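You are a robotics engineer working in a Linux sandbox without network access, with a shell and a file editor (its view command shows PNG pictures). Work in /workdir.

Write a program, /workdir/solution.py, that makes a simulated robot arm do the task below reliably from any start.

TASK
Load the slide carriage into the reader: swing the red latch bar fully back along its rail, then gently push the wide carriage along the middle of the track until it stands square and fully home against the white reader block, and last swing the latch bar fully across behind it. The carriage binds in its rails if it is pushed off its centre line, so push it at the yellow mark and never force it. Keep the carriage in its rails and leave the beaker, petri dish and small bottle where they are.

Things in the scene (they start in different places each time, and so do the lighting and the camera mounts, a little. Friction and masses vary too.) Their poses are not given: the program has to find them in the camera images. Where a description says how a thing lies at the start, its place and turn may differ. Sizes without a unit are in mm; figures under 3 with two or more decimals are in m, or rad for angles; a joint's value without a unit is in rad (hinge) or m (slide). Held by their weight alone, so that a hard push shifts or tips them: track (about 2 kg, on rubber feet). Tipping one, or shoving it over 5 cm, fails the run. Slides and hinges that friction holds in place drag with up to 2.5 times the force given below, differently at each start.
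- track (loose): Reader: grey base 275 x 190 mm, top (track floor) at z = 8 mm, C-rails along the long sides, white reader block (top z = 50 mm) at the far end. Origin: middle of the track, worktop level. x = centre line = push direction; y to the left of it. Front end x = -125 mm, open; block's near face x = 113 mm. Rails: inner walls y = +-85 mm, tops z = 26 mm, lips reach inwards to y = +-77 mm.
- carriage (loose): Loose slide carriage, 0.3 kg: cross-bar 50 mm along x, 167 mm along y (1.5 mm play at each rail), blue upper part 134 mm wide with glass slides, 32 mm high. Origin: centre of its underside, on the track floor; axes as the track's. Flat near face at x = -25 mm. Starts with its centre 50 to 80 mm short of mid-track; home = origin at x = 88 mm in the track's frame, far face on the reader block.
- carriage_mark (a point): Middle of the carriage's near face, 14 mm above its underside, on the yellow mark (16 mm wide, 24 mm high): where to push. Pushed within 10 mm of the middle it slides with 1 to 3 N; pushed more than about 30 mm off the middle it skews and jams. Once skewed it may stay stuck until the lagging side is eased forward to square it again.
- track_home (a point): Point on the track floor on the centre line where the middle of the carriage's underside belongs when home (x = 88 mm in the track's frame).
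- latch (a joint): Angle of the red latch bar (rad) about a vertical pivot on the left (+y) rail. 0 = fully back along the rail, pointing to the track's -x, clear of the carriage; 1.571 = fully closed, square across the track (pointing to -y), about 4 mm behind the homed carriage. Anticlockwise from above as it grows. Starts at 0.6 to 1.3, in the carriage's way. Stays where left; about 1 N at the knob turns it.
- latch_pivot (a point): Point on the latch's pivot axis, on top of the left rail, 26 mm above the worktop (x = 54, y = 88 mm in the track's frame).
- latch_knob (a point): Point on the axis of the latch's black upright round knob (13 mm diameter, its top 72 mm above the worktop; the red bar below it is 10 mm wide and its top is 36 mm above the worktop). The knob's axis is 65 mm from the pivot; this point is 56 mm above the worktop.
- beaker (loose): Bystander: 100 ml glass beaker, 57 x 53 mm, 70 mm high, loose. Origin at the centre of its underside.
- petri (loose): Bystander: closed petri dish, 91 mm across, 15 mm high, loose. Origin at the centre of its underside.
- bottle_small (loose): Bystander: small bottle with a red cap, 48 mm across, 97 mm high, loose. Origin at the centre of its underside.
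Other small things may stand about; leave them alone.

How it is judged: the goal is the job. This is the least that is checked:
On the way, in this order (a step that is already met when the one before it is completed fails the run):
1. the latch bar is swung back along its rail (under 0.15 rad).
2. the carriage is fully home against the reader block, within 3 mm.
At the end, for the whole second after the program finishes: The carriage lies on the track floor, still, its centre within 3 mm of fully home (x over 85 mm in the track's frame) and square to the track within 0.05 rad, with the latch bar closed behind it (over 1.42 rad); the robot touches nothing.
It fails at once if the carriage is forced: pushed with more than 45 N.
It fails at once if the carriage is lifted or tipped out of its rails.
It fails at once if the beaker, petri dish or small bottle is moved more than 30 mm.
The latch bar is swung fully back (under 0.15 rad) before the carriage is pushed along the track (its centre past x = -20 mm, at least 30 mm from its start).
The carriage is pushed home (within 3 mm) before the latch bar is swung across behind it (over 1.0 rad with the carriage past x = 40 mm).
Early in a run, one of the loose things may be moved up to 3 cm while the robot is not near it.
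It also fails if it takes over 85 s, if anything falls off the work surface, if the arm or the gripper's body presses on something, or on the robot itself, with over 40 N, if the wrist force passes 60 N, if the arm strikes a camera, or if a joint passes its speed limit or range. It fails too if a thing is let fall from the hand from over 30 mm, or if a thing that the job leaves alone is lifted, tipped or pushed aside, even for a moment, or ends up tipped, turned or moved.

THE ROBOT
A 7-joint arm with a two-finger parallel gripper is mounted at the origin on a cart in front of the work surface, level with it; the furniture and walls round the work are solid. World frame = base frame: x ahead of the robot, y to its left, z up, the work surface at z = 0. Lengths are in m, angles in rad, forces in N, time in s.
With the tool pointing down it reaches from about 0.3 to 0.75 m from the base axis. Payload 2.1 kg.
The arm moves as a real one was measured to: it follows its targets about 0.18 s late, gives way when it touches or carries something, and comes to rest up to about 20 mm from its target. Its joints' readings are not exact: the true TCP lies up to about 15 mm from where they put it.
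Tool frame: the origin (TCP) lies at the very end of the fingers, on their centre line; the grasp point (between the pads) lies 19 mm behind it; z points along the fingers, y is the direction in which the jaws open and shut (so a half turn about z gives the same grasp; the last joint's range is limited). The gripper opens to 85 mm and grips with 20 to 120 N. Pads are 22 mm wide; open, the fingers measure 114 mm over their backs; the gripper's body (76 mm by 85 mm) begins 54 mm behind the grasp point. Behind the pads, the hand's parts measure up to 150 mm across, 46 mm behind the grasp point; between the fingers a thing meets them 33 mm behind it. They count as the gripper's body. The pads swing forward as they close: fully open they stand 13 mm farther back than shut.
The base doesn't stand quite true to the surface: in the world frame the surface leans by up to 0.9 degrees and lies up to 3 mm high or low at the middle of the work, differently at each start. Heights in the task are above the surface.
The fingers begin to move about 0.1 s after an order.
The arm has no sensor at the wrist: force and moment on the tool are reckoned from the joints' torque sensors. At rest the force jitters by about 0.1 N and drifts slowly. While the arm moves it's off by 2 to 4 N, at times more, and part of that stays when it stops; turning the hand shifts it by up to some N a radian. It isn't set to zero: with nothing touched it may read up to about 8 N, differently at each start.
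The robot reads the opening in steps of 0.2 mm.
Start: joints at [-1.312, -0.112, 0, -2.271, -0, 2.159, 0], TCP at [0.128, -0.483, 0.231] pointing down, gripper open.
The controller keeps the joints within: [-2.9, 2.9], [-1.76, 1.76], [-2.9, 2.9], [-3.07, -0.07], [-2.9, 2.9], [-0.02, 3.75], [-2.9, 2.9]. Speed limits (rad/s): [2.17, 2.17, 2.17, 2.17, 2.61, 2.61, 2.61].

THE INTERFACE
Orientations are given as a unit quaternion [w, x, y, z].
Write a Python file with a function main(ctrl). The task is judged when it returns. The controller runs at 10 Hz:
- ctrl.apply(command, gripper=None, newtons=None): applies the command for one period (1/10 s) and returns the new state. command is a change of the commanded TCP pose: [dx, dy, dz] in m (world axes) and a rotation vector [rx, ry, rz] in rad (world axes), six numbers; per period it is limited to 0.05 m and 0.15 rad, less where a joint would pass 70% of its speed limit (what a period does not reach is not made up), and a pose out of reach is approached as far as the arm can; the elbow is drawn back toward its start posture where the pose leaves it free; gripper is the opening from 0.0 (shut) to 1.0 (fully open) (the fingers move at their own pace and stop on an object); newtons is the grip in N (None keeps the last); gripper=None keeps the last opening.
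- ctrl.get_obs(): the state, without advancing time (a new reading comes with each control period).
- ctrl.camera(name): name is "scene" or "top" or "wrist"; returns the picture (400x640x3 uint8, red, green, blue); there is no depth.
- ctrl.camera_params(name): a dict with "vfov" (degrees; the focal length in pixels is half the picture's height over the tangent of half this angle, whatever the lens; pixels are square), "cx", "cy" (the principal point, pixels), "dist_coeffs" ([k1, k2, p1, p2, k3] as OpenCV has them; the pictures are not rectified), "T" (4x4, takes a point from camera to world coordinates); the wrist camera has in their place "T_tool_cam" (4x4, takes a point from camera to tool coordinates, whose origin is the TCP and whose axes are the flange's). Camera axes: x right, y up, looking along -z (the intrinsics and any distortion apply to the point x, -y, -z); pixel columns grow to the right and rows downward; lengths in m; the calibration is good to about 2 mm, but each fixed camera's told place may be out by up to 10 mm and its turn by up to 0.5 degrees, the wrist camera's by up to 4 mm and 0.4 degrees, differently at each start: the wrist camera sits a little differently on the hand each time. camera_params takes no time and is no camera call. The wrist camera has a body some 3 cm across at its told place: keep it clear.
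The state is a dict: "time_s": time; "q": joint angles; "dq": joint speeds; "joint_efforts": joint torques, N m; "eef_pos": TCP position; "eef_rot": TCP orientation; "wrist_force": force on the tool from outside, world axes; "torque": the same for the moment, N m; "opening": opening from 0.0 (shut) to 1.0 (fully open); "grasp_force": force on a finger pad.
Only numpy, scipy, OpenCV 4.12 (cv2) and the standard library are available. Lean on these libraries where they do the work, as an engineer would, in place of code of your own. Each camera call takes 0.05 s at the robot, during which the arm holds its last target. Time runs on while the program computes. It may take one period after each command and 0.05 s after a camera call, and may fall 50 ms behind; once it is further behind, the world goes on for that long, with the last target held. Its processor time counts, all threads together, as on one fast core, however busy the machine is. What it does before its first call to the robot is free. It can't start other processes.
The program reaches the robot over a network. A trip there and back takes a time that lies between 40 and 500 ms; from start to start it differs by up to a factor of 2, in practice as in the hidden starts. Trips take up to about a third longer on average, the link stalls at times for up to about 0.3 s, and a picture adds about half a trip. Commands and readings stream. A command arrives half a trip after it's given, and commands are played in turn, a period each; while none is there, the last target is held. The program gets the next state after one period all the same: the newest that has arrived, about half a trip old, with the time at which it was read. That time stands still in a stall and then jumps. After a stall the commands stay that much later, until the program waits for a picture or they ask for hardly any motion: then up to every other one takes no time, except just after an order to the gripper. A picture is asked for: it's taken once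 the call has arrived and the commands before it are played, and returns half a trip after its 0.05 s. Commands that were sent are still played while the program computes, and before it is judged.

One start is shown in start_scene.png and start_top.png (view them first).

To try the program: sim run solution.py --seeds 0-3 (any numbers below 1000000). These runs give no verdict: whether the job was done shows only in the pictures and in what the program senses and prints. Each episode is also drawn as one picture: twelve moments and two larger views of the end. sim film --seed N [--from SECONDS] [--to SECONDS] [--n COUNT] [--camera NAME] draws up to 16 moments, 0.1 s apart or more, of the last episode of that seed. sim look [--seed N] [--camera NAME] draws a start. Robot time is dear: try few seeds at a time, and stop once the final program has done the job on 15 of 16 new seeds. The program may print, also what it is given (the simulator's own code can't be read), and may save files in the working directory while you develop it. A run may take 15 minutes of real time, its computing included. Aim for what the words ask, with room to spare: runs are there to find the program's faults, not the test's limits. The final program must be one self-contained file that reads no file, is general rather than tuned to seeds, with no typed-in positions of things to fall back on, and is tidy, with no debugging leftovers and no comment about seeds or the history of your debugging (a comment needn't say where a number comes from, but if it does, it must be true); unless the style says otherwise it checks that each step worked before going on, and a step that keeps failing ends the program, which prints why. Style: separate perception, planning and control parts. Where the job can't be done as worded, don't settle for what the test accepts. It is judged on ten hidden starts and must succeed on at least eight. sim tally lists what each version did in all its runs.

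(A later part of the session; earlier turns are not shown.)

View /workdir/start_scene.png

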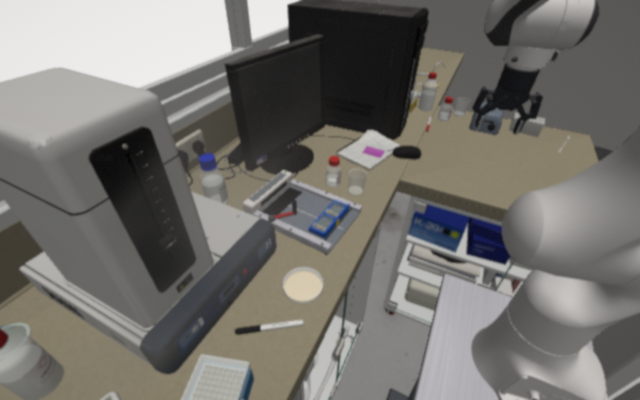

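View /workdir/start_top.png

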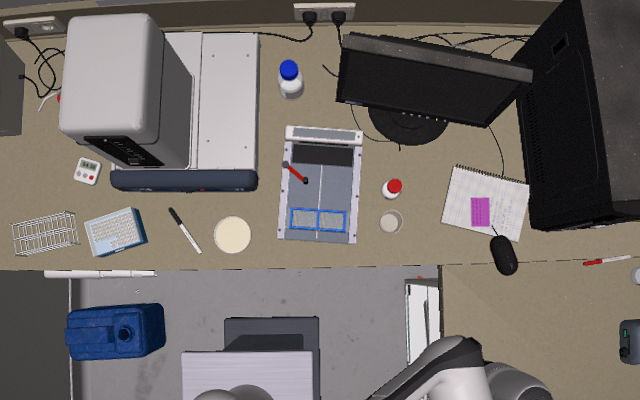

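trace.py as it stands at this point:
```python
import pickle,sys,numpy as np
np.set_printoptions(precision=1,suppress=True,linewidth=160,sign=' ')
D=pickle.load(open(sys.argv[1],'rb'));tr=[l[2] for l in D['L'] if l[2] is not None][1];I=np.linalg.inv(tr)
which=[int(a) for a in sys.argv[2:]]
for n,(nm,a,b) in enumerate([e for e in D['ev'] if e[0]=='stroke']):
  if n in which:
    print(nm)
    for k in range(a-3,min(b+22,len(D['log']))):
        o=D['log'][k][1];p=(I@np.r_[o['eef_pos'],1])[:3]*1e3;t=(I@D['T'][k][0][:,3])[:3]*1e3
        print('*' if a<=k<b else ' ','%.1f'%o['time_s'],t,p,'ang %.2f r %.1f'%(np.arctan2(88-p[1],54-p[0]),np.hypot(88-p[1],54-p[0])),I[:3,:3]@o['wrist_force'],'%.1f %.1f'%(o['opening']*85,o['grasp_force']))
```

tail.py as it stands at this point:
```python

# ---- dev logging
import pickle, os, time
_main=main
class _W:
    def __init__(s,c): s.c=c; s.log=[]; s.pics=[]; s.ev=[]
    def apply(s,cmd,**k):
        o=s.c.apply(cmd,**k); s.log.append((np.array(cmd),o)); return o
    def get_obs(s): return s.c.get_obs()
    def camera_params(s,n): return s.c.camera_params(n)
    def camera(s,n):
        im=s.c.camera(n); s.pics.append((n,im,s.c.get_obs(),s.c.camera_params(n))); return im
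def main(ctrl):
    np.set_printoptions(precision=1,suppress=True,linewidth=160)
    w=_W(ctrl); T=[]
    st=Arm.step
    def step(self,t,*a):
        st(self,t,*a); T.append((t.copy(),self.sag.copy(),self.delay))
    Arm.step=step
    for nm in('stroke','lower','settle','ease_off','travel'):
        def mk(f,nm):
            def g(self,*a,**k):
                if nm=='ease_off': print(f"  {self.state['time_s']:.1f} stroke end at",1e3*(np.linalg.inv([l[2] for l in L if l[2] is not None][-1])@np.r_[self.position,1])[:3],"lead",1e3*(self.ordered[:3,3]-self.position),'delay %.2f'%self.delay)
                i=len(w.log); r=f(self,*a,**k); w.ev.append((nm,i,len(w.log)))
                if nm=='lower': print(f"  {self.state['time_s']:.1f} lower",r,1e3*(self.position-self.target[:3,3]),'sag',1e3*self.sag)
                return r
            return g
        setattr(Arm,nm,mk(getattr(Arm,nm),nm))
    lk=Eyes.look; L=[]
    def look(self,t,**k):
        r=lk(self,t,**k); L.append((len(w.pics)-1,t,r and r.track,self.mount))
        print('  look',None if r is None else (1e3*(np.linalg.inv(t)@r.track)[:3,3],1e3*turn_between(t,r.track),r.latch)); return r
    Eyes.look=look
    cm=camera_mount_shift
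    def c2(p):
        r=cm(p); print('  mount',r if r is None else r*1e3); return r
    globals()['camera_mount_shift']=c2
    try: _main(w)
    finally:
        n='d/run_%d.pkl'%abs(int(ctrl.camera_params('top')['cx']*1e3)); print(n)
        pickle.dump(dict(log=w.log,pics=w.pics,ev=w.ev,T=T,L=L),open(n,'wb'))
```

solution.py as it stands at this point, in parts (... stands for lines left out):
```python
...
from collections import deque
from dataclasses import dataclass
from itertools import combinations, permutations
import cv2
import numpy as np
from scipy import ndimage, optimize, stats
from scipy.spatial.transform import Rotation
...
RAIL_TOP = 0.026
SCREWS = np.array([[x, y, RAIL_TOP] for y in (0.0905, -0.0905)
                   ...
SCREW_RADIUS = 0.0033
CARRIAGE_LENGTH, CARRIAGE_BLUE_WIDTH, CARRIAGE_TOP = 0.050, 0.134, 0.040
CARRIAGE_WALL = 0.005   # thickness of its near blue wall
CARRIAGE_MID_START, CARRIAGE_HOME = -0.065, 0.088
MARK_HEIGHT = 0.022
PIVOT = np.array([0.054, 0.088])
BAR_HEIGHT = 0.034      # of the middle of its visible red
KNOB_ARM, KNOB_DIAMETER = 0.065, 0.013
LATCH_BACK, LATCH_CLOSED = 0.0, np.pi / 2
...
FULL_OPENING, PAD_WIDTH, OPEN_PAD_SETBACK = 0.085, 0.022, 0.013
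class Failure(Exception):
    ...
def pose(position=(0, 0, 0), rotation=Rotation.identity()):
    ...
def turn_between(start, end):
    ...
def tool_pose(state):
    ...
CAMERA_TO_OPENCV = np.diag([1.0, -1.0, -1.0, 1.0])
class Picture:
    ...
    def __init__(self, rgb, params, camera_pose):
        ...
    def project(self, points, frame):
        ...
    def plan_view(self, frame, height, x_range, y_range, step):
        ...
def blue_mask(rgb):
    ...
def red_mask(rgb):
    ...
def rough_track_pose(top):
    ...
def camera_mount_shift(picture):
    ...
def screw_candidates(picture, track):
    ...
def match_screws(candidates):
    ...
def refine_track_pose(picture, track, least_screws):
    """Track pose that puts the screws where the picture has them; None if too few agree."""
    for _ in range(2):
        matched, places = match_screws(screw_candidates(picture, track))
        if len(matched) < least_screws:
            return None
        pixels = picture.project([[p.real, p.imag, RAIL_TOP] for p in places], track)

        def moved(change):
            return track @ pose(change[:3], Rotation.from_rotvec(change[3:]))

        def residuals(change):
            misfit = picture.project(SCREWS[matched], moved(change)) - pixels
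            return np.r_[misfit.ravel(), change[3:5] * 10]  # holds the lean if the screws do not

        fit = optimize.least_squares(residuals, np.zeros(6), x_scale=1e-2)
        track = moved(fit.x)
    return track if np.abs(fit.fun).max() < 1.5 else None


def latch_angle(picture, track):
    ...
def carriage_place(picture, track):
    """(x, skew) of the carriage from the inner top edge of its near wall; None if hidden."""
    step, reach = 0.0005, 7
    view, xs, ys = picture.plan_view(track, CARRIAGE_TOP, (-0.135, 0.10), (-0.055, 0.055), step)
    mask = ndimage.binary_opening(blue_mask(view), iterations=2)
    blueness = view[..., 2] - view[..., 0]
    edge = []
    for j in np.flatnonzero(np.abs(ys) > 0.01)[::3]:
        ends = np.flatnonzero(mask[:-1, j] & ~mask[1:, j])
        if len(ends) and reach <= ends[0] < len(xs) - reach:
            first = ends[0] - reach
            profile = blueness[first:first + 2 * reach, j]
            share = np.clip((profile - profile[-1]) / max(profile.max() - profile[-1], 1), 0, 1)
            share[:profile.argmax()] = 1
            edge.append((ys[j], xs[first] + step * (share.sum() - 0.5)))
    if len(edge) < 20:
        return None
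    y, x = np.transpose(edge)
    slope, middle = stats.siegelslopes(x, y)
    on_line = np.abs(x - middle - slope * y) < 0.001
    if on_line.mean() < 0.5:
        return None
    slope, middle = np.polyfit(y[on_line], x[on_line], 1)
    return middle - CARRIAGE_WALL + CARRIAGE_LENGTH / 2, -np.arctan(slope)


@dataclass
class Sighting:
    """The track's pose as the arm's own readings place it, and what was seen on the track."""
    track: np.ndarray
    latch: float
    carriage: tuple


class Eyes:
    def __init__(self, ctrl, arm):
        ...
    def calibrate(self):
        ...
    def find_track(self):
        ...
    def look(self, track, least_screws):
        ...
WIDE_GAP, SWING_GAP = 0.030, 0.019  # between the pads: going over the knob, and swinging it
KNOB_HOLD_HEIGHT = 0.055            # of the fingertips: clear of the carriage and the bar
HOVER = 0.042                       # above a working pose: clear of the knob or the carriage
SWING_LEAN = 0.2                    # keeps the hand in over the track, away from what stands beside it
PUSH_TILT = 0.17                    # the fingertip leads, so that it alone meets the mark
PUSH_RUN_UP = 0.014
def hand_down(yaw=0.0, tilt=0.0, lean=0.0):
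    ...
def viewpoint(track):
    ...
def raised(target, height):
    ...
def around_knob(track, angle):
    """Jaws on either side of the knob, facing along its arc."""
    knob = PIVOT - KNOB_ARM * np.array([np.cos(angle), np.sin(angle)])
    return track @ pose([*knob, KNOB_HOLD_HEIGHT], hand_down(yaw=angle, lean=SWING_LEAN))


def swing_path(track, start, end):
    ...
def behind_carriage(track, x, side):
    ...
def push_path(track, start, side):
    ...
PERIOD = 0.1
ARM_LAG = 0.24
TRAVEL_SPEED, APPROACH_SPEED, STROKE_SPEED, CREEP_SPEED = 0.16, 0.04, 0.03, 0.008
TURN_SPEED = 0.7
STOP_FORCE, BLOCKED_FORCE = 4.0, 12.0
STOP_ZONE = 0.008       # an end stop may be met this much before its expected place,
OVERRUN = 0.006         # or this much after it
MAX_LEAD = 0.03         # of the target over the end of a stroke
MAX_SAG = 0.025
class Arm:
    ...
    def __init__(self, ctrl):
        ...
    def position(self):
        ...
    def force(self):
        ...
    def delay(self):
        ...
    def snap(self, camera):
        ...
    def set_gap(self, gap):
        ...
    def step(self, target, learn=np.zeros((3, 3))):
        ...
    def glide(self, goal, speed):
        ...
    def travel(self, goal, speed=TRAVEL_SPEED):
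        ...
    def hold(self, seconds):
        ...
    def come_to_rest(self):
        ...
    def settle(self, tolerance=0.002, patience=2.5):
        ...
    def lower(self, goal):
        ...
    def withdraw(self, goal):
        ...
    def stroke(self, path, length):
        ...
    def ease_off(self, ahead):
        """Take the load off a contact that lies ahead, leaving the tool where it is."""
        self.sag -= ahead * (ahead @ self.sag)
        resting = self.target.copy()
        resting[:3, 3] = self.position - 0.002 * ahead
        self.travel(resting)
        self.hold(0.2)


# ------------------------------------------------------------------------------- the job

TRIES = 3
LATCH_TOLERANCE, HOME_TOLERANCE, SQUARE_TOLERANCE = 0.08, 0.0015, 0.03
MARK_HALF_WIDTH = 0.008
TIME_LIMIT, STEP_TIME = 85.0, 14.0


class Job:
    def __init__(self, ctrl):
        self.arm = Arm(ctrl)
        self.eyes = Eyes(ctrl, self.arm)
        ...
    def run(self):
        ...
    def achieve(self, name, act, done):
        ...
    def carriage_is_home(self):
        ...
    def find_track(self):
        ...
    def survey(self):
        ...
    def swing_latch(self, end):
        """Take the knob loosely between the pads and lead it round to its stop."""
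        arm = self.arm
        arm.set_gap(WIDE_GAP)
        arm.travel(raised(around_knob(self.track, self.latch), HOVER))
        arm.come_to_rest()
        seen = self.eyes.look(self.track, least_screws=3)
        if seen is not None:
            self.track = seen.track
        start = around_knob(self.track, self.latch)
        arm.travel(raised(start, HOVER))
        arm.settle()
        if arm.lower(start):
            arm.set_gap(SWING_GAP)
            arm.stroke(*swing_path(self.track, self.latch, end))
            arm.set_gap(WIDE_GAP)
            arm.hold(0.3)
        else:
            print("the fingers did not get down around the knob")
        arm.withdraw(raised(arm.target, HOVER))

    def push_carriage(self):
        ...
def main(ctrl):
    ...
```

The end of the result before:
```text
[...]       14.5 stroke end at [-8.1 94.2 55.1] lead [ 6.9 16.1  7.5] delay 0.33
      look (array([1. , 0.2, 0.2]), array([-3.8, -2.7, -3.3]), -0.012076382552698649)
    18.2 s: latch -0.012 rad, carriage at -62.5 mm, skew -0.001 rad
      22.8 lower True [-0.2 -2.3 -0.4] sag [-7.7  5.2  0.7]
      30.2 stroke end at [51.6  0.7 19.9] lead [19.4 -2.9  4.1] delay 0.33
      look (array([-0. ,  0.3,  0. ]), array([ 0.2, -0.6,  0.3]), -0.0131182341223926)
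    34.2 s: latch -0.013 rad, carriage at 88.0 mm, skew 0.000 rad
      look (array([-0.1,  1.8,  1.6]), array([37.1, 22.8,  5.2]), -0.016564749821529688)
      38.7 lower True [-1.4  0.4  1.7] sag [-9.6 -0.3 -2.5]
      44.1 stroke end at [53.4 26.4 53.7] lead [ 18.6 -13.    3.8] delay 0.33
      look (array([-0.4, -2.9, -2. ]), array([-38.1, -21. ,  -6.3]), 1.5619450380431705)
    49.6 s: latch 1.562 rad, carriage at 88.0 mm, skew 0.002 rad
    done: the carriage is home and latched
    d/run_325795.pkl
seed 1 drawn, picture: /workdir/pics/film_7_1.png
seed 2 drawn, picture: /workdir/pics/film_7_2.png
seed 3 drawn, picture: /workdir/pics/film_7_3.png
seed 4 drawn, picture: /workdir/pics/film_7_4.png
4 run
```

```bash
cd /workdir; python3 trace.py d/run_325795.pkl 0 2 | awk '!/^\*/ || NR%3==0'; sim film --seed 1 --from 15 --to 17 --n 4 --camera wrist
```

View /workdir/pics/film_7_4.png

```text
stroke
  10.2 [ 34.9  25.9  55. ] [ 33.1  25.7  57. ] ang 1.25 r 65.8 [-2.1  5.   1.5] 29.9 0.0
  10.3 [ 34.9  25.9  55. ] [ 33.5  25.5  55.9] ang 1.25 r 65.8 [-2.1  5.7  0.4] 29.9 0.0
  10.4 [ 34.9  25.9  55. ] [ 34.   25.3  55.9] ang 1.26 r 65.8 [-2.3  5.7  0.6] 29.9 0.0
* 10.6 [ 32.6  26.6  55. ] [ 34.5  25.   56.3] ang 1.27 r 65.9 [-2.1  6.7  1.2] 29.9 0.0
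* 10.8 [ 24.9  29.9  55. ] [ 34.1  24.   56.3] ang 1.27 r 67.0 [-1.7  7.3  0.9] 18.9 0.0
* 11.2 [ 17.1  34.5  55. ] [ 30.4  22.9  53.5] ang 1.22 r 69.3 [-1.5  5.5  1.7] 18.9 0.0
* 11.4 [ 10.1  40.1  55. ] [ 29.1  25.2  50.8] ang 1.19 r 67.5 [-0.4  3.2  1. ] 18.9 0.9
* 11.8 [  3.9  46.6  55. ] [ 21.9  29.3  51.4] ang 1.07 r 66.9 [ 0.4  3.8 -1.5] 18.9 1.1
* 12.1 [-1.3 53.9 55. ] [ 14.7  34.8  51.9] ang 0.93 r 66.2 [-0.2  1.2  0.4] 18.9 1.2
* 12.4 [-5.5 61.9 55. ] [  8.5  43.2  53. ] ang 0.78 r 63.9 [-0.4  1.1 -0.9] 18.9 1.2
* 12.7 [-8.6 70.3 55. ] [  3.6  52.2  53.7] ang 0.62 r 61.8 [-0.7  2.3 -0. ] 18.9 1.2
* 13.0 [-10.4  79.1  55. ] [-1.1 61.3 54.1] ang 0.45 r 61.2 [ 1.   1.4 -0.5] 18.9 1.1
* 13.2 [-11.  88.  55.] [-4.3 70.1 54.3] ang 0.30 r 61.0 [ 2.2  2.7 -0.2] 18.9 1.1
* 13.6 [-10.7  94.4  55. ] [-6.7 79.6 54.5] ang 0.14 r 61.3 [ 1.   0.6 -1.8] 18.9 1.0
* 13.9 [-10.3  97.6  55. ] [-7.5 86.1 54.6] ang 0.03 r 61.5 [ 0.8  2.2 -2.5] 18.9 0.8
* 14.2 [-9.9 99.9 55. ] [-7.5 88.5 54.7] ang -0.01 r 61.5 [ 1.9  1.3 -1.4] 18.9 0.7
* 14.5 [ -9.4 102.3  55. ] [-7.5 89.9 55. ] ang -0.03 r 61.5 [ 1.4  1.1 -3.4] 18.9 0.6
* 14.8 [ -8.8 104.6  55. ] [-7.6 91.8 55.4] ang -0.06 r 61.7 [ 2.7  0.9 -2.1] 18.9 0.6
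* 15.1 [ -8.2 106.9  55. ] [-7.7 94.1 55.6] ang -0.10 r 62.0 [ 2.6 -0.5 -2.8] 18.9 1.1
* 15.4 [ -7.4 109.2  55. ] [-7.3 94.2 55.5] ang -0.10 r 61.6 [ 3.4 -1.7 -2.2] 18.9 1.3
* 15.7 [ -6.6 111.5  55. ] [-7.  94.2 55.5] ang -0.10 r 61.3 [ 2.4 -3.  -3.2] 18.9 1.7
* 15.9 [ -5.7 113.7  55. ] [-6.6 94.3 55.4] ang -0.10 r 61.0 [ 1.5 -3.4 -2.4] 18.9 2.1
* 16.3 [ -6.1 103.3  55.2] [-6.3 94.2 55.4] ang -0.10 r 60.6 [ 1.8 -4.4 -1.6] 18.9 2.6
* 16.6 [-6.7 92.3 55.4] [-6.5 93.1 55.4] ang -0.08 r 60.7 [ 1.8  1.6 -1. ] 18.9 0.0
  16.8 [-6.7 92.3 55.4] [-7.2 90.6 55.3] ang -0.04 r 61.3 [ 2.2  1.3 -0.6] 18.9 0.0
  16.9 [-6.7 92.3 55.4] [-7.4 90.1 55.3] ang -0.03 r 61.4 [ 2.2  2.6 -0.8] 18.9 0.5
  17.0 [-6.7 92.3 55.4] [-7.4 90.  55.3] ang -0.03 r 61.5 [ 1.7  1.5 -0.8] 29.7 0.0
  17.1 [-6.7 92.3 56.4] [-7.5 89.6 55.3] ang -0.03 r 61.6 [ 1.8  1.1 -0.2] 29.9 0.0
  17.2 [-6.7 92.2 59.1] [-7.6 89.3 55.3] ang -0.02 r 61.7 [ 1.8  1.9 -0. ] 29.9 0.0
  17.2 [-6.7 92.1 63.1] [-7.6 89.2 55.4] ang -0.02 r 61.6 [ 1.9  2.3 -0.4] 29.9 0.0
  17.4 [-6.8 92.  68. ] [-7.2 89.1 56.2] ang -0.02 r 61.2 [ 3.1  1.8 -1.8] 29.9 0.0
  17.5 [-6.8 91.9 73.6] [-6.9 89.1 58.3] ang -0.02 r 60.9 [ 2.8  2.  -0.5] 29.9 0.0
  17.6 [-6.8 91.8 79.3] [-6.8 89.3 61.7] ang -0.02 r 60.8 [ 1.9  2.1 -1.7] 29.9 0.0
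  17.6 [-6.8 91.7 84.8] [-6.8 89.5 66.7] ang -0.03 r 60.8 [ 1.8  0.5 -2.2] 29.9 0.0
  17.8 [-6.8 91.6 89.7] [-6.8 89.8 73.1] ang -0.03 r 60.8 [ 2.2  2.6 -1.1] 29.9 0.0
  17.9 [-6.8 91.5 93.8] [-6.9 90.1 79.2] ang -0.03 r 60.9 [ 3.2  1.9 -0.5] 29.9 0.0
  18.0 [-6.8 91.5 96.4] [-6.9 90.3 85.1] ang -0.04 r 61.0 [ 1.5  1.7 -2.3] 29.9 0.0
  18.1 [-6.8 91.5 97.4] [-7.  90.6 90.2] ang -0.04 r 61.1 [ 3.1  0.8 -1.5] 29.9 0.0
  18.2 [ -7.5  88.9 100.7] [-7.1 90.9 94.2] ang -0.05 r 61.2 [ 2.6  0.4  0. ] 29.9 0.0
  18.3 [ -9.2  82.  109.6] [-7.1 91.  96.9] ang -0.05 r 61.2 [ 3.2  0.2 -1.1] 29.9 0.0
  18.4 [-11.8  71.7 122.8] [-6.5 90.4 98.8] ang -0.04 r 60.6 [ 1.8  1.6 -0.8] 29.9 0.0
  18.5 [-15.   59.3 138.8] [ -6.   87.2 102.5] ang 0.01 r 60.0 [ 1.6  1.2 -2.4] 29.9 0.0
  18.6 [-18.4  45.7 156.2] [ -5.6  80.5 110.8] ang 0.13 r 60.1 [ 2.8  2.  -2.9] 29.9 0.0
  18.7 [-21.8  32.2 173.6] [ -6.5  70.7 124.1] ang 0.28 r 62.9 [ 3.6  1.7 -1.3] 29.9 0.0
  18.8 [-25.   19.8 189.6] [ -8.3  57.5 141.4] ang 0.46 r 69.4 [ 3.1  2.5 -1.1] 29.9 0.0
  18.9 [-27.6   9.5 202.8] [-11.2  44.2 159. ] ang 0.59 r 78.6 [ 3.6  2.5 -0.5] 29.9 0.0
stroke
  41.5 [-10.9  88.5  54.4] [-11.5  88.4  58.2] ang -0.01 r 65.5 [ 1.9  3.6  1. ] 29.9 0.0
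  41.6 [-10.9  88.5  54.4] [-11.6  88.5  57.9] ang -0.01 r 65.6 [ 2.2  4.2  0.7] 29.9 0.0
  41.7 [-10.9  88.5  54.4] [-11.7  88.4  57.3] ang -0.01 r 65.7 [ 1.3  3.7  1.1] 29.9 0.0
* 42.0 [-10.8  83.7  54.5] [-11.6  88.4  55.5] ang -0.01 r 65.6 [ 1.2  4.6  2.7] 22.9 1.0
* 42.3 [-9.6 74.8 54.5] [-10.1  88.6  55.4] ang -0.01 r 64.1 [ 0.7  4.8  1.2] 18.9 0.8
* 42.6 [-7.2 66.2 54.5] [-9.  82.2 55.3] ang 0.09 r 63.3 [ 0.1  6.5  2. ] 18.9 0.9
* 42.9 [-3.6 57.9 54.6] [-6.6 72.8 55. ] ang 0.25 r 62.5 [-2.2  5.7  1.7] 18.9 1.0
* 43.2 [  1.1  50.2  54.6] [-3.1 64.8 54.6] ang 0.39 r 61.6 [-0.6  7.8  2.2] 18.9 0.9
* 43.5 [  6.8  43.3  54.7] [  1.   57.2  54.7] ang 0.53 r 61.3 [ 0.1  6.2  0.8] 18.9 0.9
* 43.8 [ 13.4  37.2  54.7] [  6.3  49.9  54.7] ang 0.67 r 61.1 [-0.7  7.6  1.4] 18.9 0.8
* 44.1 [ 20.8  32.1  54.8] [ 12.   43.8  54.8] ang 0.81 r 60.9 [-1.9  8.   1.6] 18.9 0.7
* 44.4 [ 28.8  28.   54.8] [ 18.5  38.3  54.6] ang 0.95 r 61.1 [-3.6  8.8  1.6] 18.9 0.7
* 44.7 [ 37.3  25.1  54.9] [ 24.8  33.1  54. ] ang 1.08 r 62.2 [-2.5  7.2  0.5] 18.9 0.6
* 45.0 [ 46.2  23.4  54.9] [ 31.8  29.   53.6] ang 1.21 r 63.0 [-4.1  6.9  0.3] 18.9 0.6
* 45.3 [ 54.1  22.9  54.9] [ 39.8  26.6  53.7] ang 1.34 r 63.0 [-4.7  7.3  1.9] 18.9 0.6
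* 45.6 [ 59.2  23.1  54.9] [ 47.3  25.2  53.9] ang 1.46 r 63.2 [-6.   6.2  0.3] 18.9 0.6
* 45.9 [ 62.   23.4  54.9] [ 52.   23.7  53.8] ang 1.54 r 64.3 [-7.4  6.6  1.1] 18.9 0.6
* 46.2 [ 64.4  23.7  55. ] [ 54.6  22.7  53.8] ang 1.58 r 65.3 [-8.1  5.9 -0.3] 18.9 0.6
* 46.5 [ 66.7  24.1  55. ] [ 56.3  22.1  53.9] ang 1.61 r 65.9 [-6.7  6.7  0.5] 18.9 0.6
* 46.8 [ 69.1  24.6  55. ] [ 57.5  22.4  54. ] ang 1.62 r 65.7 [-6.7  5.7  0.1] 18.9 1.1
* 47.1 [ 68.3  24.6  54.8] [ 57.7  22.8  54. ] ang 1.63 r 65.3 [-9.5  5.   0.4] 18.9 1.7
* 47.4 [ 55.6  22.6  54. ] [ 57.5  22.9  53.9] ang 1.63 r 65.2 [-9.1  5.3  0.1] 18.9 1.2
  47.7 [ 55.6  22.6  54. ] [ 56.2  19.8  53.5] ang 1.60 r 68.2 [-5.   4.7 -0.1] 18.9 0.0
  47.8 [ 55.6  22.6  54. ] [ 55.5  18.3  53.4] ang 1.59 r 69.7 [-4.5  6.   1.1] 18.9 0.0
  47.9 [ 55.6  22.6  54. ] [ 55.3  17.9  53.2] ang 1.59 r 70.1 [-4.4  6.1  1.5] 27.3 0.0
  48.0 [ 55.6  22.6  55. ] [ 55.3  18.   53.1] ang 1.59 r 70.1 [-4.3  6.   1.1] 29.9 0.0
  48.1 [ 55.6  22.5  57.6] [ 55.3  18.2  52.9] ang 1.59 r 69.9 [-3.9  6.1  1.6] 29.9 0.0
  48.2 [ 55.6  22.4  61.7] [ 55.2  18.2  52.8] ang 1.59 r 69.8 [-3.7  5.7  1.7] 29.9 0.0
  48.3 [ 55.6  22.3  66.6] [ 55.2  18.1  52.7] ang 1.59 r 69.9 [-3.8  5.6  1.9] 29.9 0.0
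  48.4 [ 55.6  22.2  72.1] [ 55.2  17.9  53. ] ang 1.59 r 70.1 [-3.8  5.9  1.3] 29.9 0.0
  48.5 [ 55.5  22.1  77.8] [ 55.8  17.2  54.8] ang 1.60 r 70.8 [-4.9  5.2  0.2] 29.9 0.0
  48.6 [ 55.5  22.   83.4] [ 56.8  16.3  58.9] ang 1.61 r 71.8 [-5.8  5.1 -0.1] 29.9 0.0
  48.7 [ 55.5  21.9  88.3] [ 56.9  15.9  63.7] ang 1.61 r 72.2 [-5.5  5.4 -1.1] 29.9 0.0
  48.8 [ 55.5  21.8  92.3] [ 56.7  15.6  69.8] ang 1.61 r 72.5 [-4.4  6.1  0.4] 29.9 0.0
  48.9 [ 55.5  21.8  95. ] [ 56.4  15.4  76.5] ang 1.60 r 72.6 [-4.9  5.5  0.6] 29.9 0.0
  49.0 [ 55.5  21.8  96. ] [ 56.1  15.3  82. ] ang 1.60 r 72.7 [-5.2  4.3  0.2] 29.9 0.0
  49.1 [ 55.1  21.7  96.5] [ 55.9  15.3  86.5] ang 1.60 r 72.7 [-5.9  5.8  0.5] 29.9 0.0
  49.2 [ 54.1  21.4  97.8] [ 55.8  15.3  89.5] ang 1.59 r 72.7 [-5.5  4.8  0.6] 29.9 0.0
  49.3 [  52.5   21.1  100.1] [ 55.8  15.3  91. ] ang 1.60 r 72.7 [-5.8  6.  -0.1] 29.9 0.0
  49.4 [  50.4   20.5  103. ] [ 55.9  15.1  91.5] ang 1.60 r 72.9 [-5.   4.9 -1.4] 29.9 0.0
  49.5 [  47.7   19.9  106.7] [ 56.2  14.5  92.2] ang 1.60 r 73.5 [-4.9  5.1 -0.5] 29.9 0.0
  49.6 [  44.6   19.1  111. ] [ 56.4  13.   93.9] ang 1.60 r 75.0 [-4.2  6.6  0.6] 29.9 0.0
  49.7 [  41.1   18.3  115.8] [ 55.7  11.5  96.3] ang 1.59 r 76.5 [-5.4  5.3 -1.3] 29.9 0.0
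  49.8 [  37.3   17.3  121.1] [  53.3   10.6  100.3] ang 1.56 r 77.4 [-4.2  5.9  0.1] 29.9 0.0
picture: /workdir/pics/part_0_1.png
```

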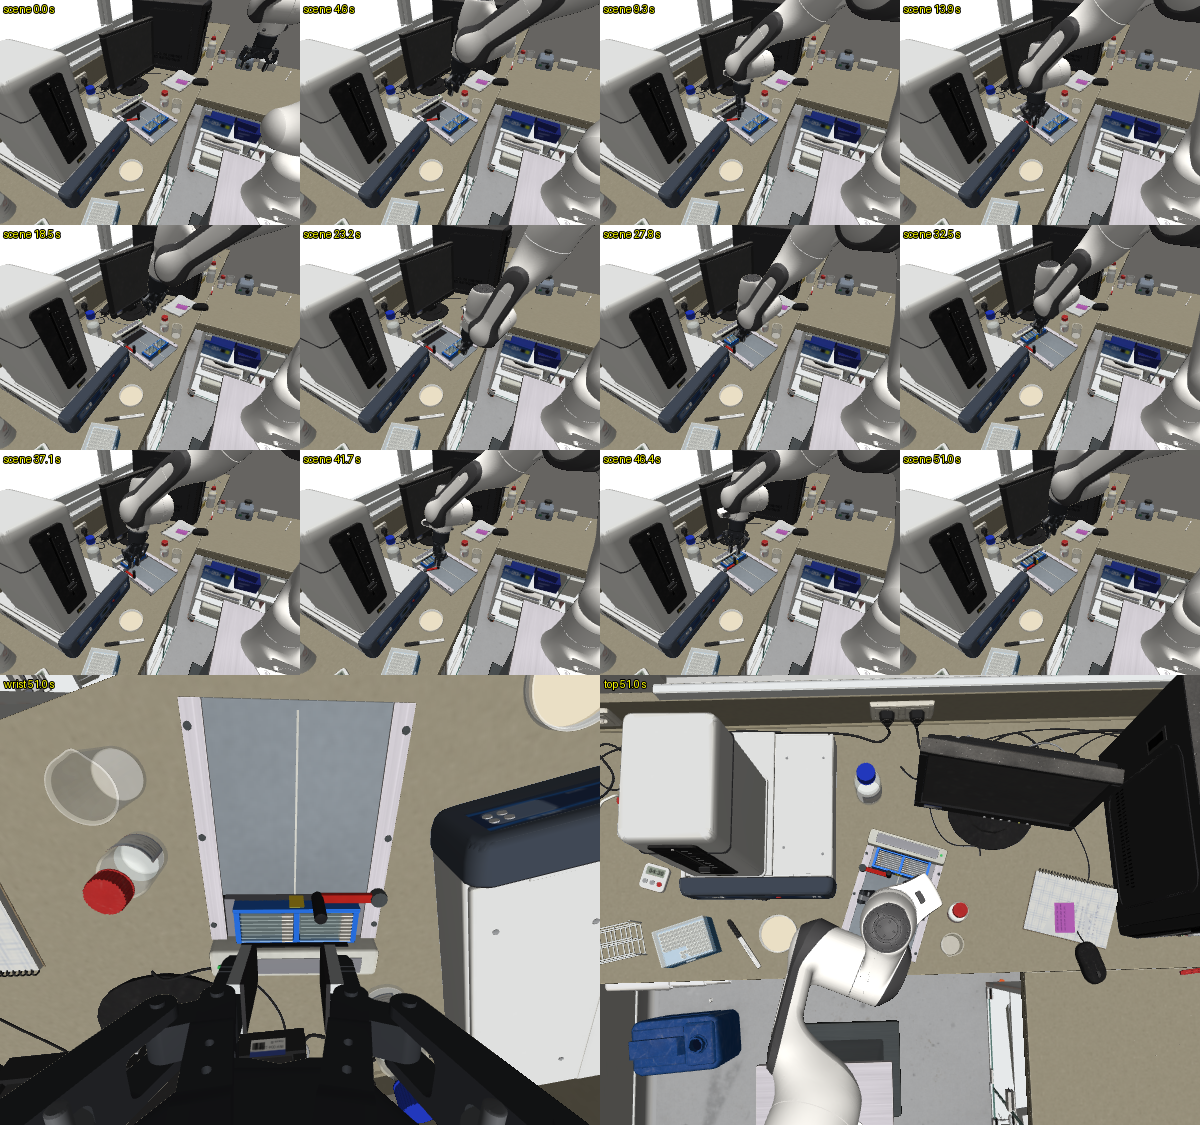

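```bash
cd /workdir; for s in $(seq 10 39); do for c in top wrist; do f=$(sim look --seed $s --camera $c | sed 's/picture: //'); cp $f d/L_${c}_$s.png; done; done
cat > t3.py <<'E'
import pickle,numpy as np
from solution import *
np.set_printoptions(precision=1,suppress=True)
log,pics=pickle.load(open('d/p1.pkl','rb'));c=pics[0][3];w=pics[2][3];out=[];sh=[]
for s in range(10,40):
    im=cv2.imread(f'd/L_top_{s}.png')[:,:,::-1];P=Picture(im,c,c['T']);t=rough_track_pose(P)
    m=camera_mount_shift(Picture(cv2.imread(f'd/L_wrist_{s}.png')[:,:,::-1],w,w['T_tool_cam']))
    out.append(cv2.resize(im[100:270,220:420,::-1],None,fx=1.2,fy=1.2))
    if t is None: print(s,None);continue
    v,_,_=P.plan_view(t,.04,(-.1,.1),(-.08,.11),.001);b=v[blue_mask(v)];r=v[red_mask(v)]
    print(s,t[:2,3]*1e3,round(np.arctan2(t[1,0],t[0,0]),2),len(b),np.median(b,0),len(r),np.median(r,0),m if m is None else m*1e3)
cv2.imwrite('m.png',np.vstack([np.hstack(out[i:i+6]) for i in range(0,30,6)]))
E
python3 t3.py
```

View /workdir/m.png

View /workdir/pics/part_0_1.png

```text
10 [ 530.5 -154.1] -0.27 1853 [ 75.9 125.4 215.5] 407 [180.3  47.5  44.5] [-4.1 -1.6 -0.1]
11 [ 481.5 -190.3] -0.37 2412 [ 42.  102.4 202.3] 422 [174.8  23.4  19.1] [-5.   2.1  0.3]
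12 [ 486.5 -172.4] -0.32 1986 [ 71.5 130.9 221.4] 396 [169.2  24.9  20.6] [-0.2  0.6  4.2]
13 [ 510.9 -160.3] -0.23 1972 [ 69.4 122.9 213.6] 404 [168.1  45.2  43.5] [-1.7  3.   3.2]
14 [ 518. -175.] 0.04 2226 [ 53.6 114.3 209.1] 459 [169.4  22.1  15.6] [-3.2  1.9  2.5]
15 [ 505.4 -210.4] -0.24 2049 [ 78.8 141.8 226.5] 453 [172.5  47.9  45.8] [-0.8 -2.7  4.3]
16 [ 547. -178.] -0.21 2193 [ 54.1 121.9 225.4] 396 [170.5  26.2  20.4] [-3.5  0.3  3.9]
17 [ 485.2 -239. ] -0.18 1734 [ 61.1 106.5 179.7] 431 [145.5  40.5  38.5] [1.1 0.3 4.5]
18 [ 508.4 -205.1] -0.33 1988 [ 56.5 111.7 201.3] 427 [163.3  24.2  18.6] [-3.8  1.5  4.5]
19 [ 482.8 -168.3] -0.32 1862 [ 63.5 107.3 194. ] 393 [154.2  39.2  37.6] [-2.7 -1.   1.6]
20 [ 500.  -182.7] -0.11 2068 [ 36.7  84.4 165.7] 457 [154.8  21.   15.2] [-1.4  1.1  3.2]
21 [ 499.1 -167.4] -0.35 1895 [ 64.8 114.8 204.9] 368 [153.4  46.9  45.6] [-0.1  1.1  2.9]
22 [ 472.2 -231.2] -0.09 1980 [ 69.7 132.1 222.9] 440 [167.2  21.4  16.4] [-3.   1.4  0.6]
23 [ 521.3 -157.2] -0.35 2046 [ 50.5 109.  206.1] 470 [187.5  27.8  21. ] [-2.4  1.4  5. ]
24 [ 487.2 -244.2] -0.14 1949 [ 78.9 144.6 235.9] 447 [185.3  42.   38.7] [ 1.6 -2.1  0.6]
25 [ 463.5 -250.1] -0.22 1867 [ 54.8  93.9 176.6] 411 [146.6  41.1  39.6] [-3.3 -1.6  2.3]
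26 [ 493.5 -175. ] -0.16 1898 [ 81.5 139.7 233.4] 407 [162.   40.4  36.6] [-4.7  0.1  2.8]
27 [ 525.1 -166.5] -0.24 2075 [ 53.2 108.1 209.3] 443 [178.3  25.8  21.8] [-1.4  3.4  0.5]
28 [ 511.1 -147.7] -0.33 2217 [ 50.5 106.5 199.4] 398 [153.5  22.2  16.2] [ 0.1 -0.7  0.2]
29 [ 440.8 -216.6] -0.25 1936 [ 58.8 108.3 201.4] 487 [194.1  25.9  18.8] [-3.9  1.3  3.6]
30 [ 510.8 -211.6] -0.12 2057 [ 47.2  93.1 180.6] 425 [160.8  34.1  32.4] [-4.   1.   0.2]
31 [ 477. -175.] -0.0 1978 [ 66.2 120.8 215.4] 453 [161.9  18.9  16.1] [0.5 3.8 2.1]
32 [ 492.8 -196.5] -0.22 2102 [ 54.1 118.  214.4] 477 [164.9  21.4  16.6] [-1.2  0.5  3.4]
33 [ 503.9 -192.5] -0.24 2217 [ 39.2  95.2 190.8] 445 [164.6  21.4  15.7] [2.1 1.1 1.2]
34 [ 490.3 -235.5] -0.05 1937 [ 81.3 135.7 228.6] 396 [172.   54.4  52.2] [-4.1 -0.6  2.2]
35 [ 476.2 -210.9] 0.05 1870 [ 71.1 120.2 212.8] 386 [156.4  53.2  50.9] [-4.2  1.7 -0.7]
36 [ 473.6 -190.9] -0.18 2143 [ 62.  119.2 217.3] 431 [179.   43.7  41.3] [-1.3  2.5 -0.2]
37 [ 448.4 -225.2] -0.07 2023 [ 63.3 127.7 225.2] 451 [158.1  19.7  15.2] [-2.8  0.  -0.8]
38 [ 482.9 -238.1] -0.09 2188 [ 59.9 117.6 207.1] 418 [149.7  38.   35.4] [-3.4  1.7  2.9]
39 [ 497.3 -194.9] -0.21 2084 [ 61.7 130.2 233.2] 454 [191.5  27.2  20.8] [-0.1  2.6  1.7]
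```

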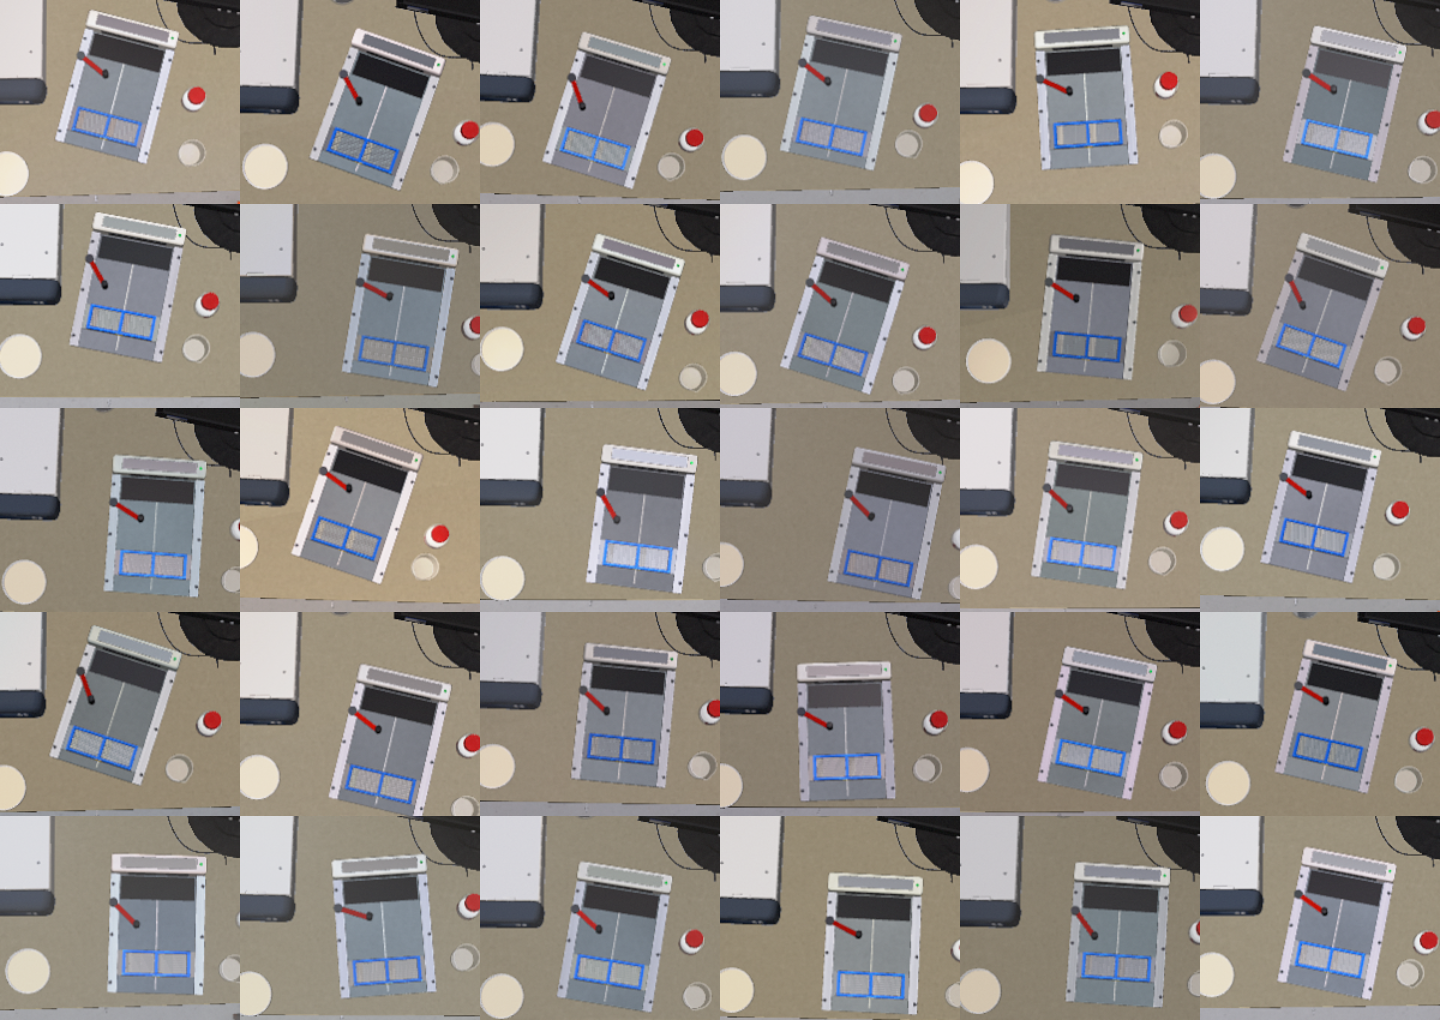

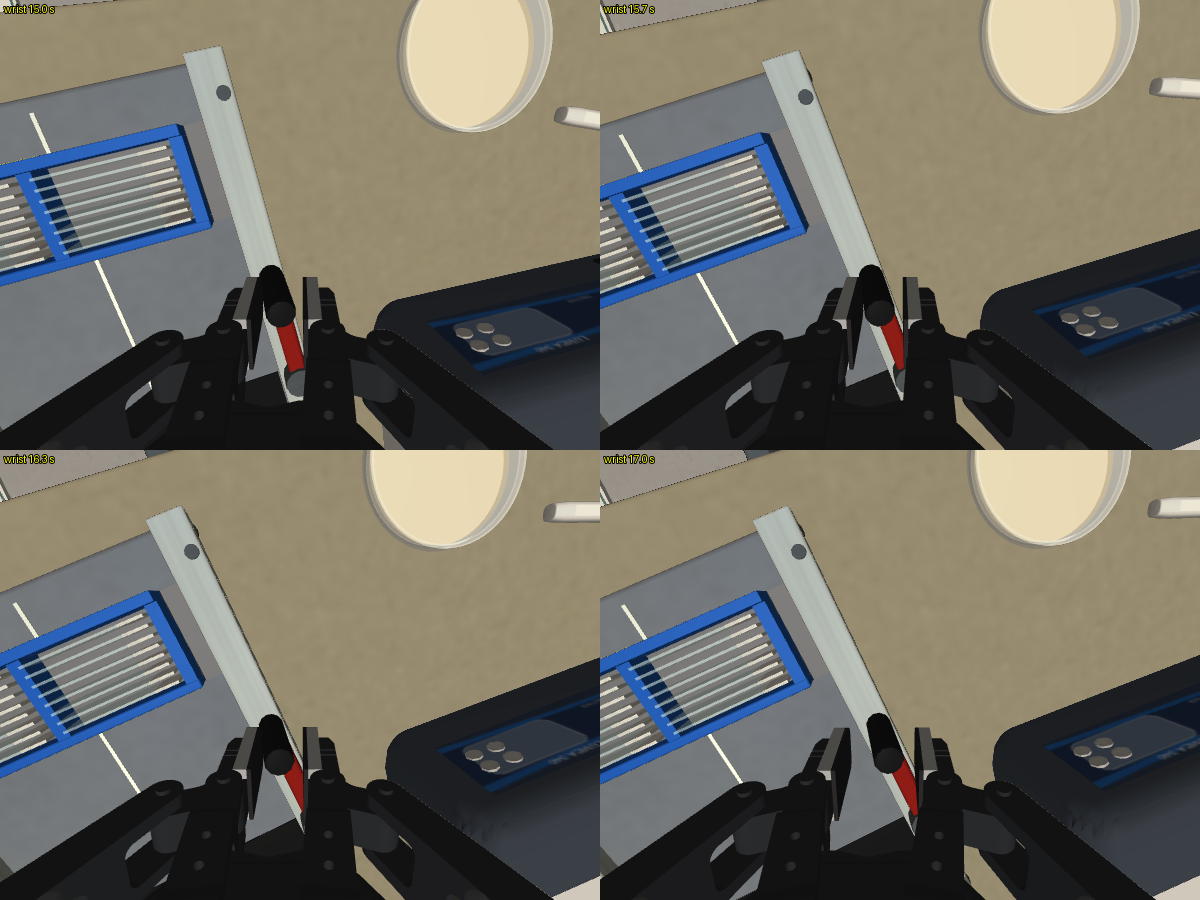

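```bash
cd /workdir; python3 - <<'E'
s=open('solution.py').read()
def rep(a,b):
    global s
    assert s.count(a)==1,a
    s=s.replace(a,b)
rep("""    return track @ pose([*knob, KNOB_HOLD_HEIGHT], hand_down(yaw=angle, lean=SWING_LEAN))
""","""    yaw = np.clip(angle, LATCH_BACK, LATCH_CLOSED)
    return track @ pose([*knob, KNOB_HOLD_HEIGHT], hand_down(yaw=yaw, lean=SWING_LEAN))
""")
rep("""for p in places], track)
""","""for p in places], track)
        keep_level = 10 if len(matched) > 3 else 200  # three screws say little about the tilt
""")
rep("change[3:5] * 10]  # holds the lean if the screws do not","keep_level * change[3:5]]")
rep("""        resting[:3, 3] = self.position - 0.002 * ahead
        self.travel(resting)
        self.hold(0.2)
""","""        resting[:3, 3] = self.position
        self.travel(resting)
""")
rep("            arm.hold(0.3)\n","            arm.hold(0.4)\n")
rep("85.0, 14.0","85.0, 15.0")
rep('''    """The track's pose as the arm's own readings place it, and what was seen on the track."""''',
'''    """The track's pose as the arm's readings place it; latch and carriage are None if hidden."""''')
open('solution.py','w').write(s)
t=open('tail.py').read()
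t=t.replace("abs(int(ctrl.camera_params('top')['cx']*1e3))","int(w.pics[0][1].sum()%100000)")
open('tail.py','w').write(t)
E
cat > fault.py <<'E'

# faults: rough pose 45 mm off; one step cut short once, chosen by the start
_r=rough_track_pose
_which=[0]
def rough_track_pose(p):
    _which[0]=int(p.rgb.sum())%3
    return pose([-0.035,0.028,0])@_r(p)
_s=Arm.stroke; _n=[0]
def _stroke(self,path,length):
    _n[0]+=1
    if _n[0]==FAULT: print('  fault: short stroke',_n[0]); length-=0.022
    return _s(self,path,length)
Arm.stroke=_stroke
E
(cat solution.py fault.py; echo FAULT=2; cat tail.py) > dev.py; sim run dev.py --seeds 35
(cat solution.py fault.py; echo FAULT=3; cat tail.py) > dev.py; sim run dev.py --seeds 16
```

```text
seed 35: ran (63.53 s, 0.45 s of it while the program computed)
  peaks (forces smoothed over 0.04 s; joint_speed as a share of its limit): {'wrist_N': 16.94, 'joint_speed': 0.37}
  printed:
      mount [-4.2  1.7 -0.7]
      look (array([ 51.9, -40.7,   6. ]), array([-15.1, -10.5,  11.3]), 1.1834774058319417)
    3.8 s: latch 1.183 rad, carriage at -78.2 mm, skew -0.000 rad
      look (array([-1.2, -1.3, -0.6]), array([0.2, 0.3, 2.1]), 1.1899858476193856)
      9.5 lower True [-0.9 -0.3  0.7] sag [-6.9  5.7 -2.3]
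      14.9 stroke end at [-7.8 94.8 54.9] lead [ 2.3 18.7  8.8] delay 0.35
      look (array([-0.8, -0.5, -1. ]), array([-2.9, -0.5, -3.3]), -0.018214756791863008)
    18.5 s: latch -0.018 rad, carriage at -78.1 mm, skew -0.001 rad
      22.9 lower True [-1.9  1.   0.2] sag [-5.4  4.1  0.3]
      fault: short stroke 2
      30.3 stroke end at [37.1  1.2 20.3] lead [26.  20.7 -1.8] delay 0.36
      look (array([9.8, 6.8, 0.9]), array([ 0.5, -0.7, -0.2]), -0.016891870441776452)
    33.9 s: latch -0.017 rad, carriage at 62.1 mm, skew 0.090 rad
      38.5 lower True [-0.5 -1.  -0.6] sag [-7.2  5.4 -0.5]
      41.5 stroke end at [54.3  7.2 20.4] lead [15.1  2.3 -1. ] delay 0.36
      look (array([-0.4, -0.2, -0.2]), array([-0.6,  0.6,  0.1]), -0.014560689471156065)
    45.1 s: latch -0.015 rad, carriage at 87.8 mm, skew -0.000 rad
      look (array([1.9, 2.3, 1.9]), array([2.2, 0.1, 3.7]), -0.00856319955638412)
      51.4 lower True [-2.1  0.5  1.5] sag [-8.9 -0.5 -1. ]
      57.0 stroke end at [55.8 22.7 53.4] lead [17.7  0.1  5.6] delay 0.35
      look (array([-2.1, -2.5, -2. ]), array([-3.3,  0.5, -4.7]), 1.552229206500493)
    61.9 s: latch 1.552 rad, carriage at 87.8 mm, skew -0.002 rad
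    done: the carriage is home and latched
    d/run_33415.pkl
seed 35 drawn, picture: /workdir/pics/film_8_35.png
1 run
seed 16: ran (65.54 s, 0.5 s of it while the program computed)
  peaks (forces smoothed over 0.04 s; joint_speed as a share of its limit): {'wrist_N': 20.3, 'joint_speed': 0.45}
  printed:
      mount [-3.6  0.2  3.8]
      look (array([ 51.4, -18. ,   9. ]), array([-22.5, -13.7,  10.8]), 0.6721772457682655)
    4.3 s: latch 0.672 rad, carriage at -62.2 mm, skew 0.000 rad
      look (array([-1.3, -1.3, -0.6]), array([ 0.1,  1.2, -0.4]), 0.6911588585796185)
      10.1 lower True [-1.6  0.5  2. ] sag [-8.9  0.8 -1.4]
      14.3 stroke end at [-9.3 93.8 54.2] lead [ 0.6 14.6  9.7] delay 0.37
      look (array([ 0.9,  0.2, -0.1]), array([-1.1, -1.7, -1.7]), -0.005941214807233005)
    18.0 s: latch -0.006 rad, carriage at -62.1 mm, skew -0.000 rad
      22.7 lower True [ 0.2 -1.1 -0.4] sag [-8.1  4.4  0.3]
      30.1 stroke end at [54.4  1.8 19.4] lead [38.4 17.  -3.4] delay 0.38
      look (array([2.5, 2.2, 0.3]), array([ 1.5, -1. ,  3.8]), -0.006035459853580995)
    33.9 s: latch -0.006 rad, carriage at 88.1 mm, skew -0.002 rad
      look (array([-0.2,  0.6,  0.7]), array([ 1.2, -0.1,  1. ]), None)
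      41.1 lower True [-2.9  0.6  0.6] sag [-7.  -0.3 -1. ]
      fault: short stroke 3
      45.7 stroke end at [41.5 25.7 54.9] lead [10.5 -7.3  2.5] delay 0.38
      look (array([-0.6, -1.4, -1.1]), array([-1.8,  1.5, -2.1]), 1.3963560426182835)
    50.6 s: latch 1.396 rad, carriage at 88.1 mm, skew -0.002 rad
      look (array([-1.5, -1.7, -0.3]), array([0.3, 1.3, 1.1]), 1.3984102680971915)
      56.8 lower True [-0.9 -0.8  0.5] sag [-7.4  5.4 -2.5]
      59.2 stroke end at [57.5 22.2 54.7] lead [16.3 -2.4  1. ] delay 0.38
      look (array([1.4, 1.8, 0.3]), array([-0.5, -1.9, -0.7]), 1.5694910804428195)
    64.1 s: latch 1.569 rad, carriage at 88.1 mm, skew -0.002 rad
    done: the carriage is home and latched
    d/run_86883.pkl
seed 16 drawn, picture: /workdir/pics/film_9_16.png
1 run
```

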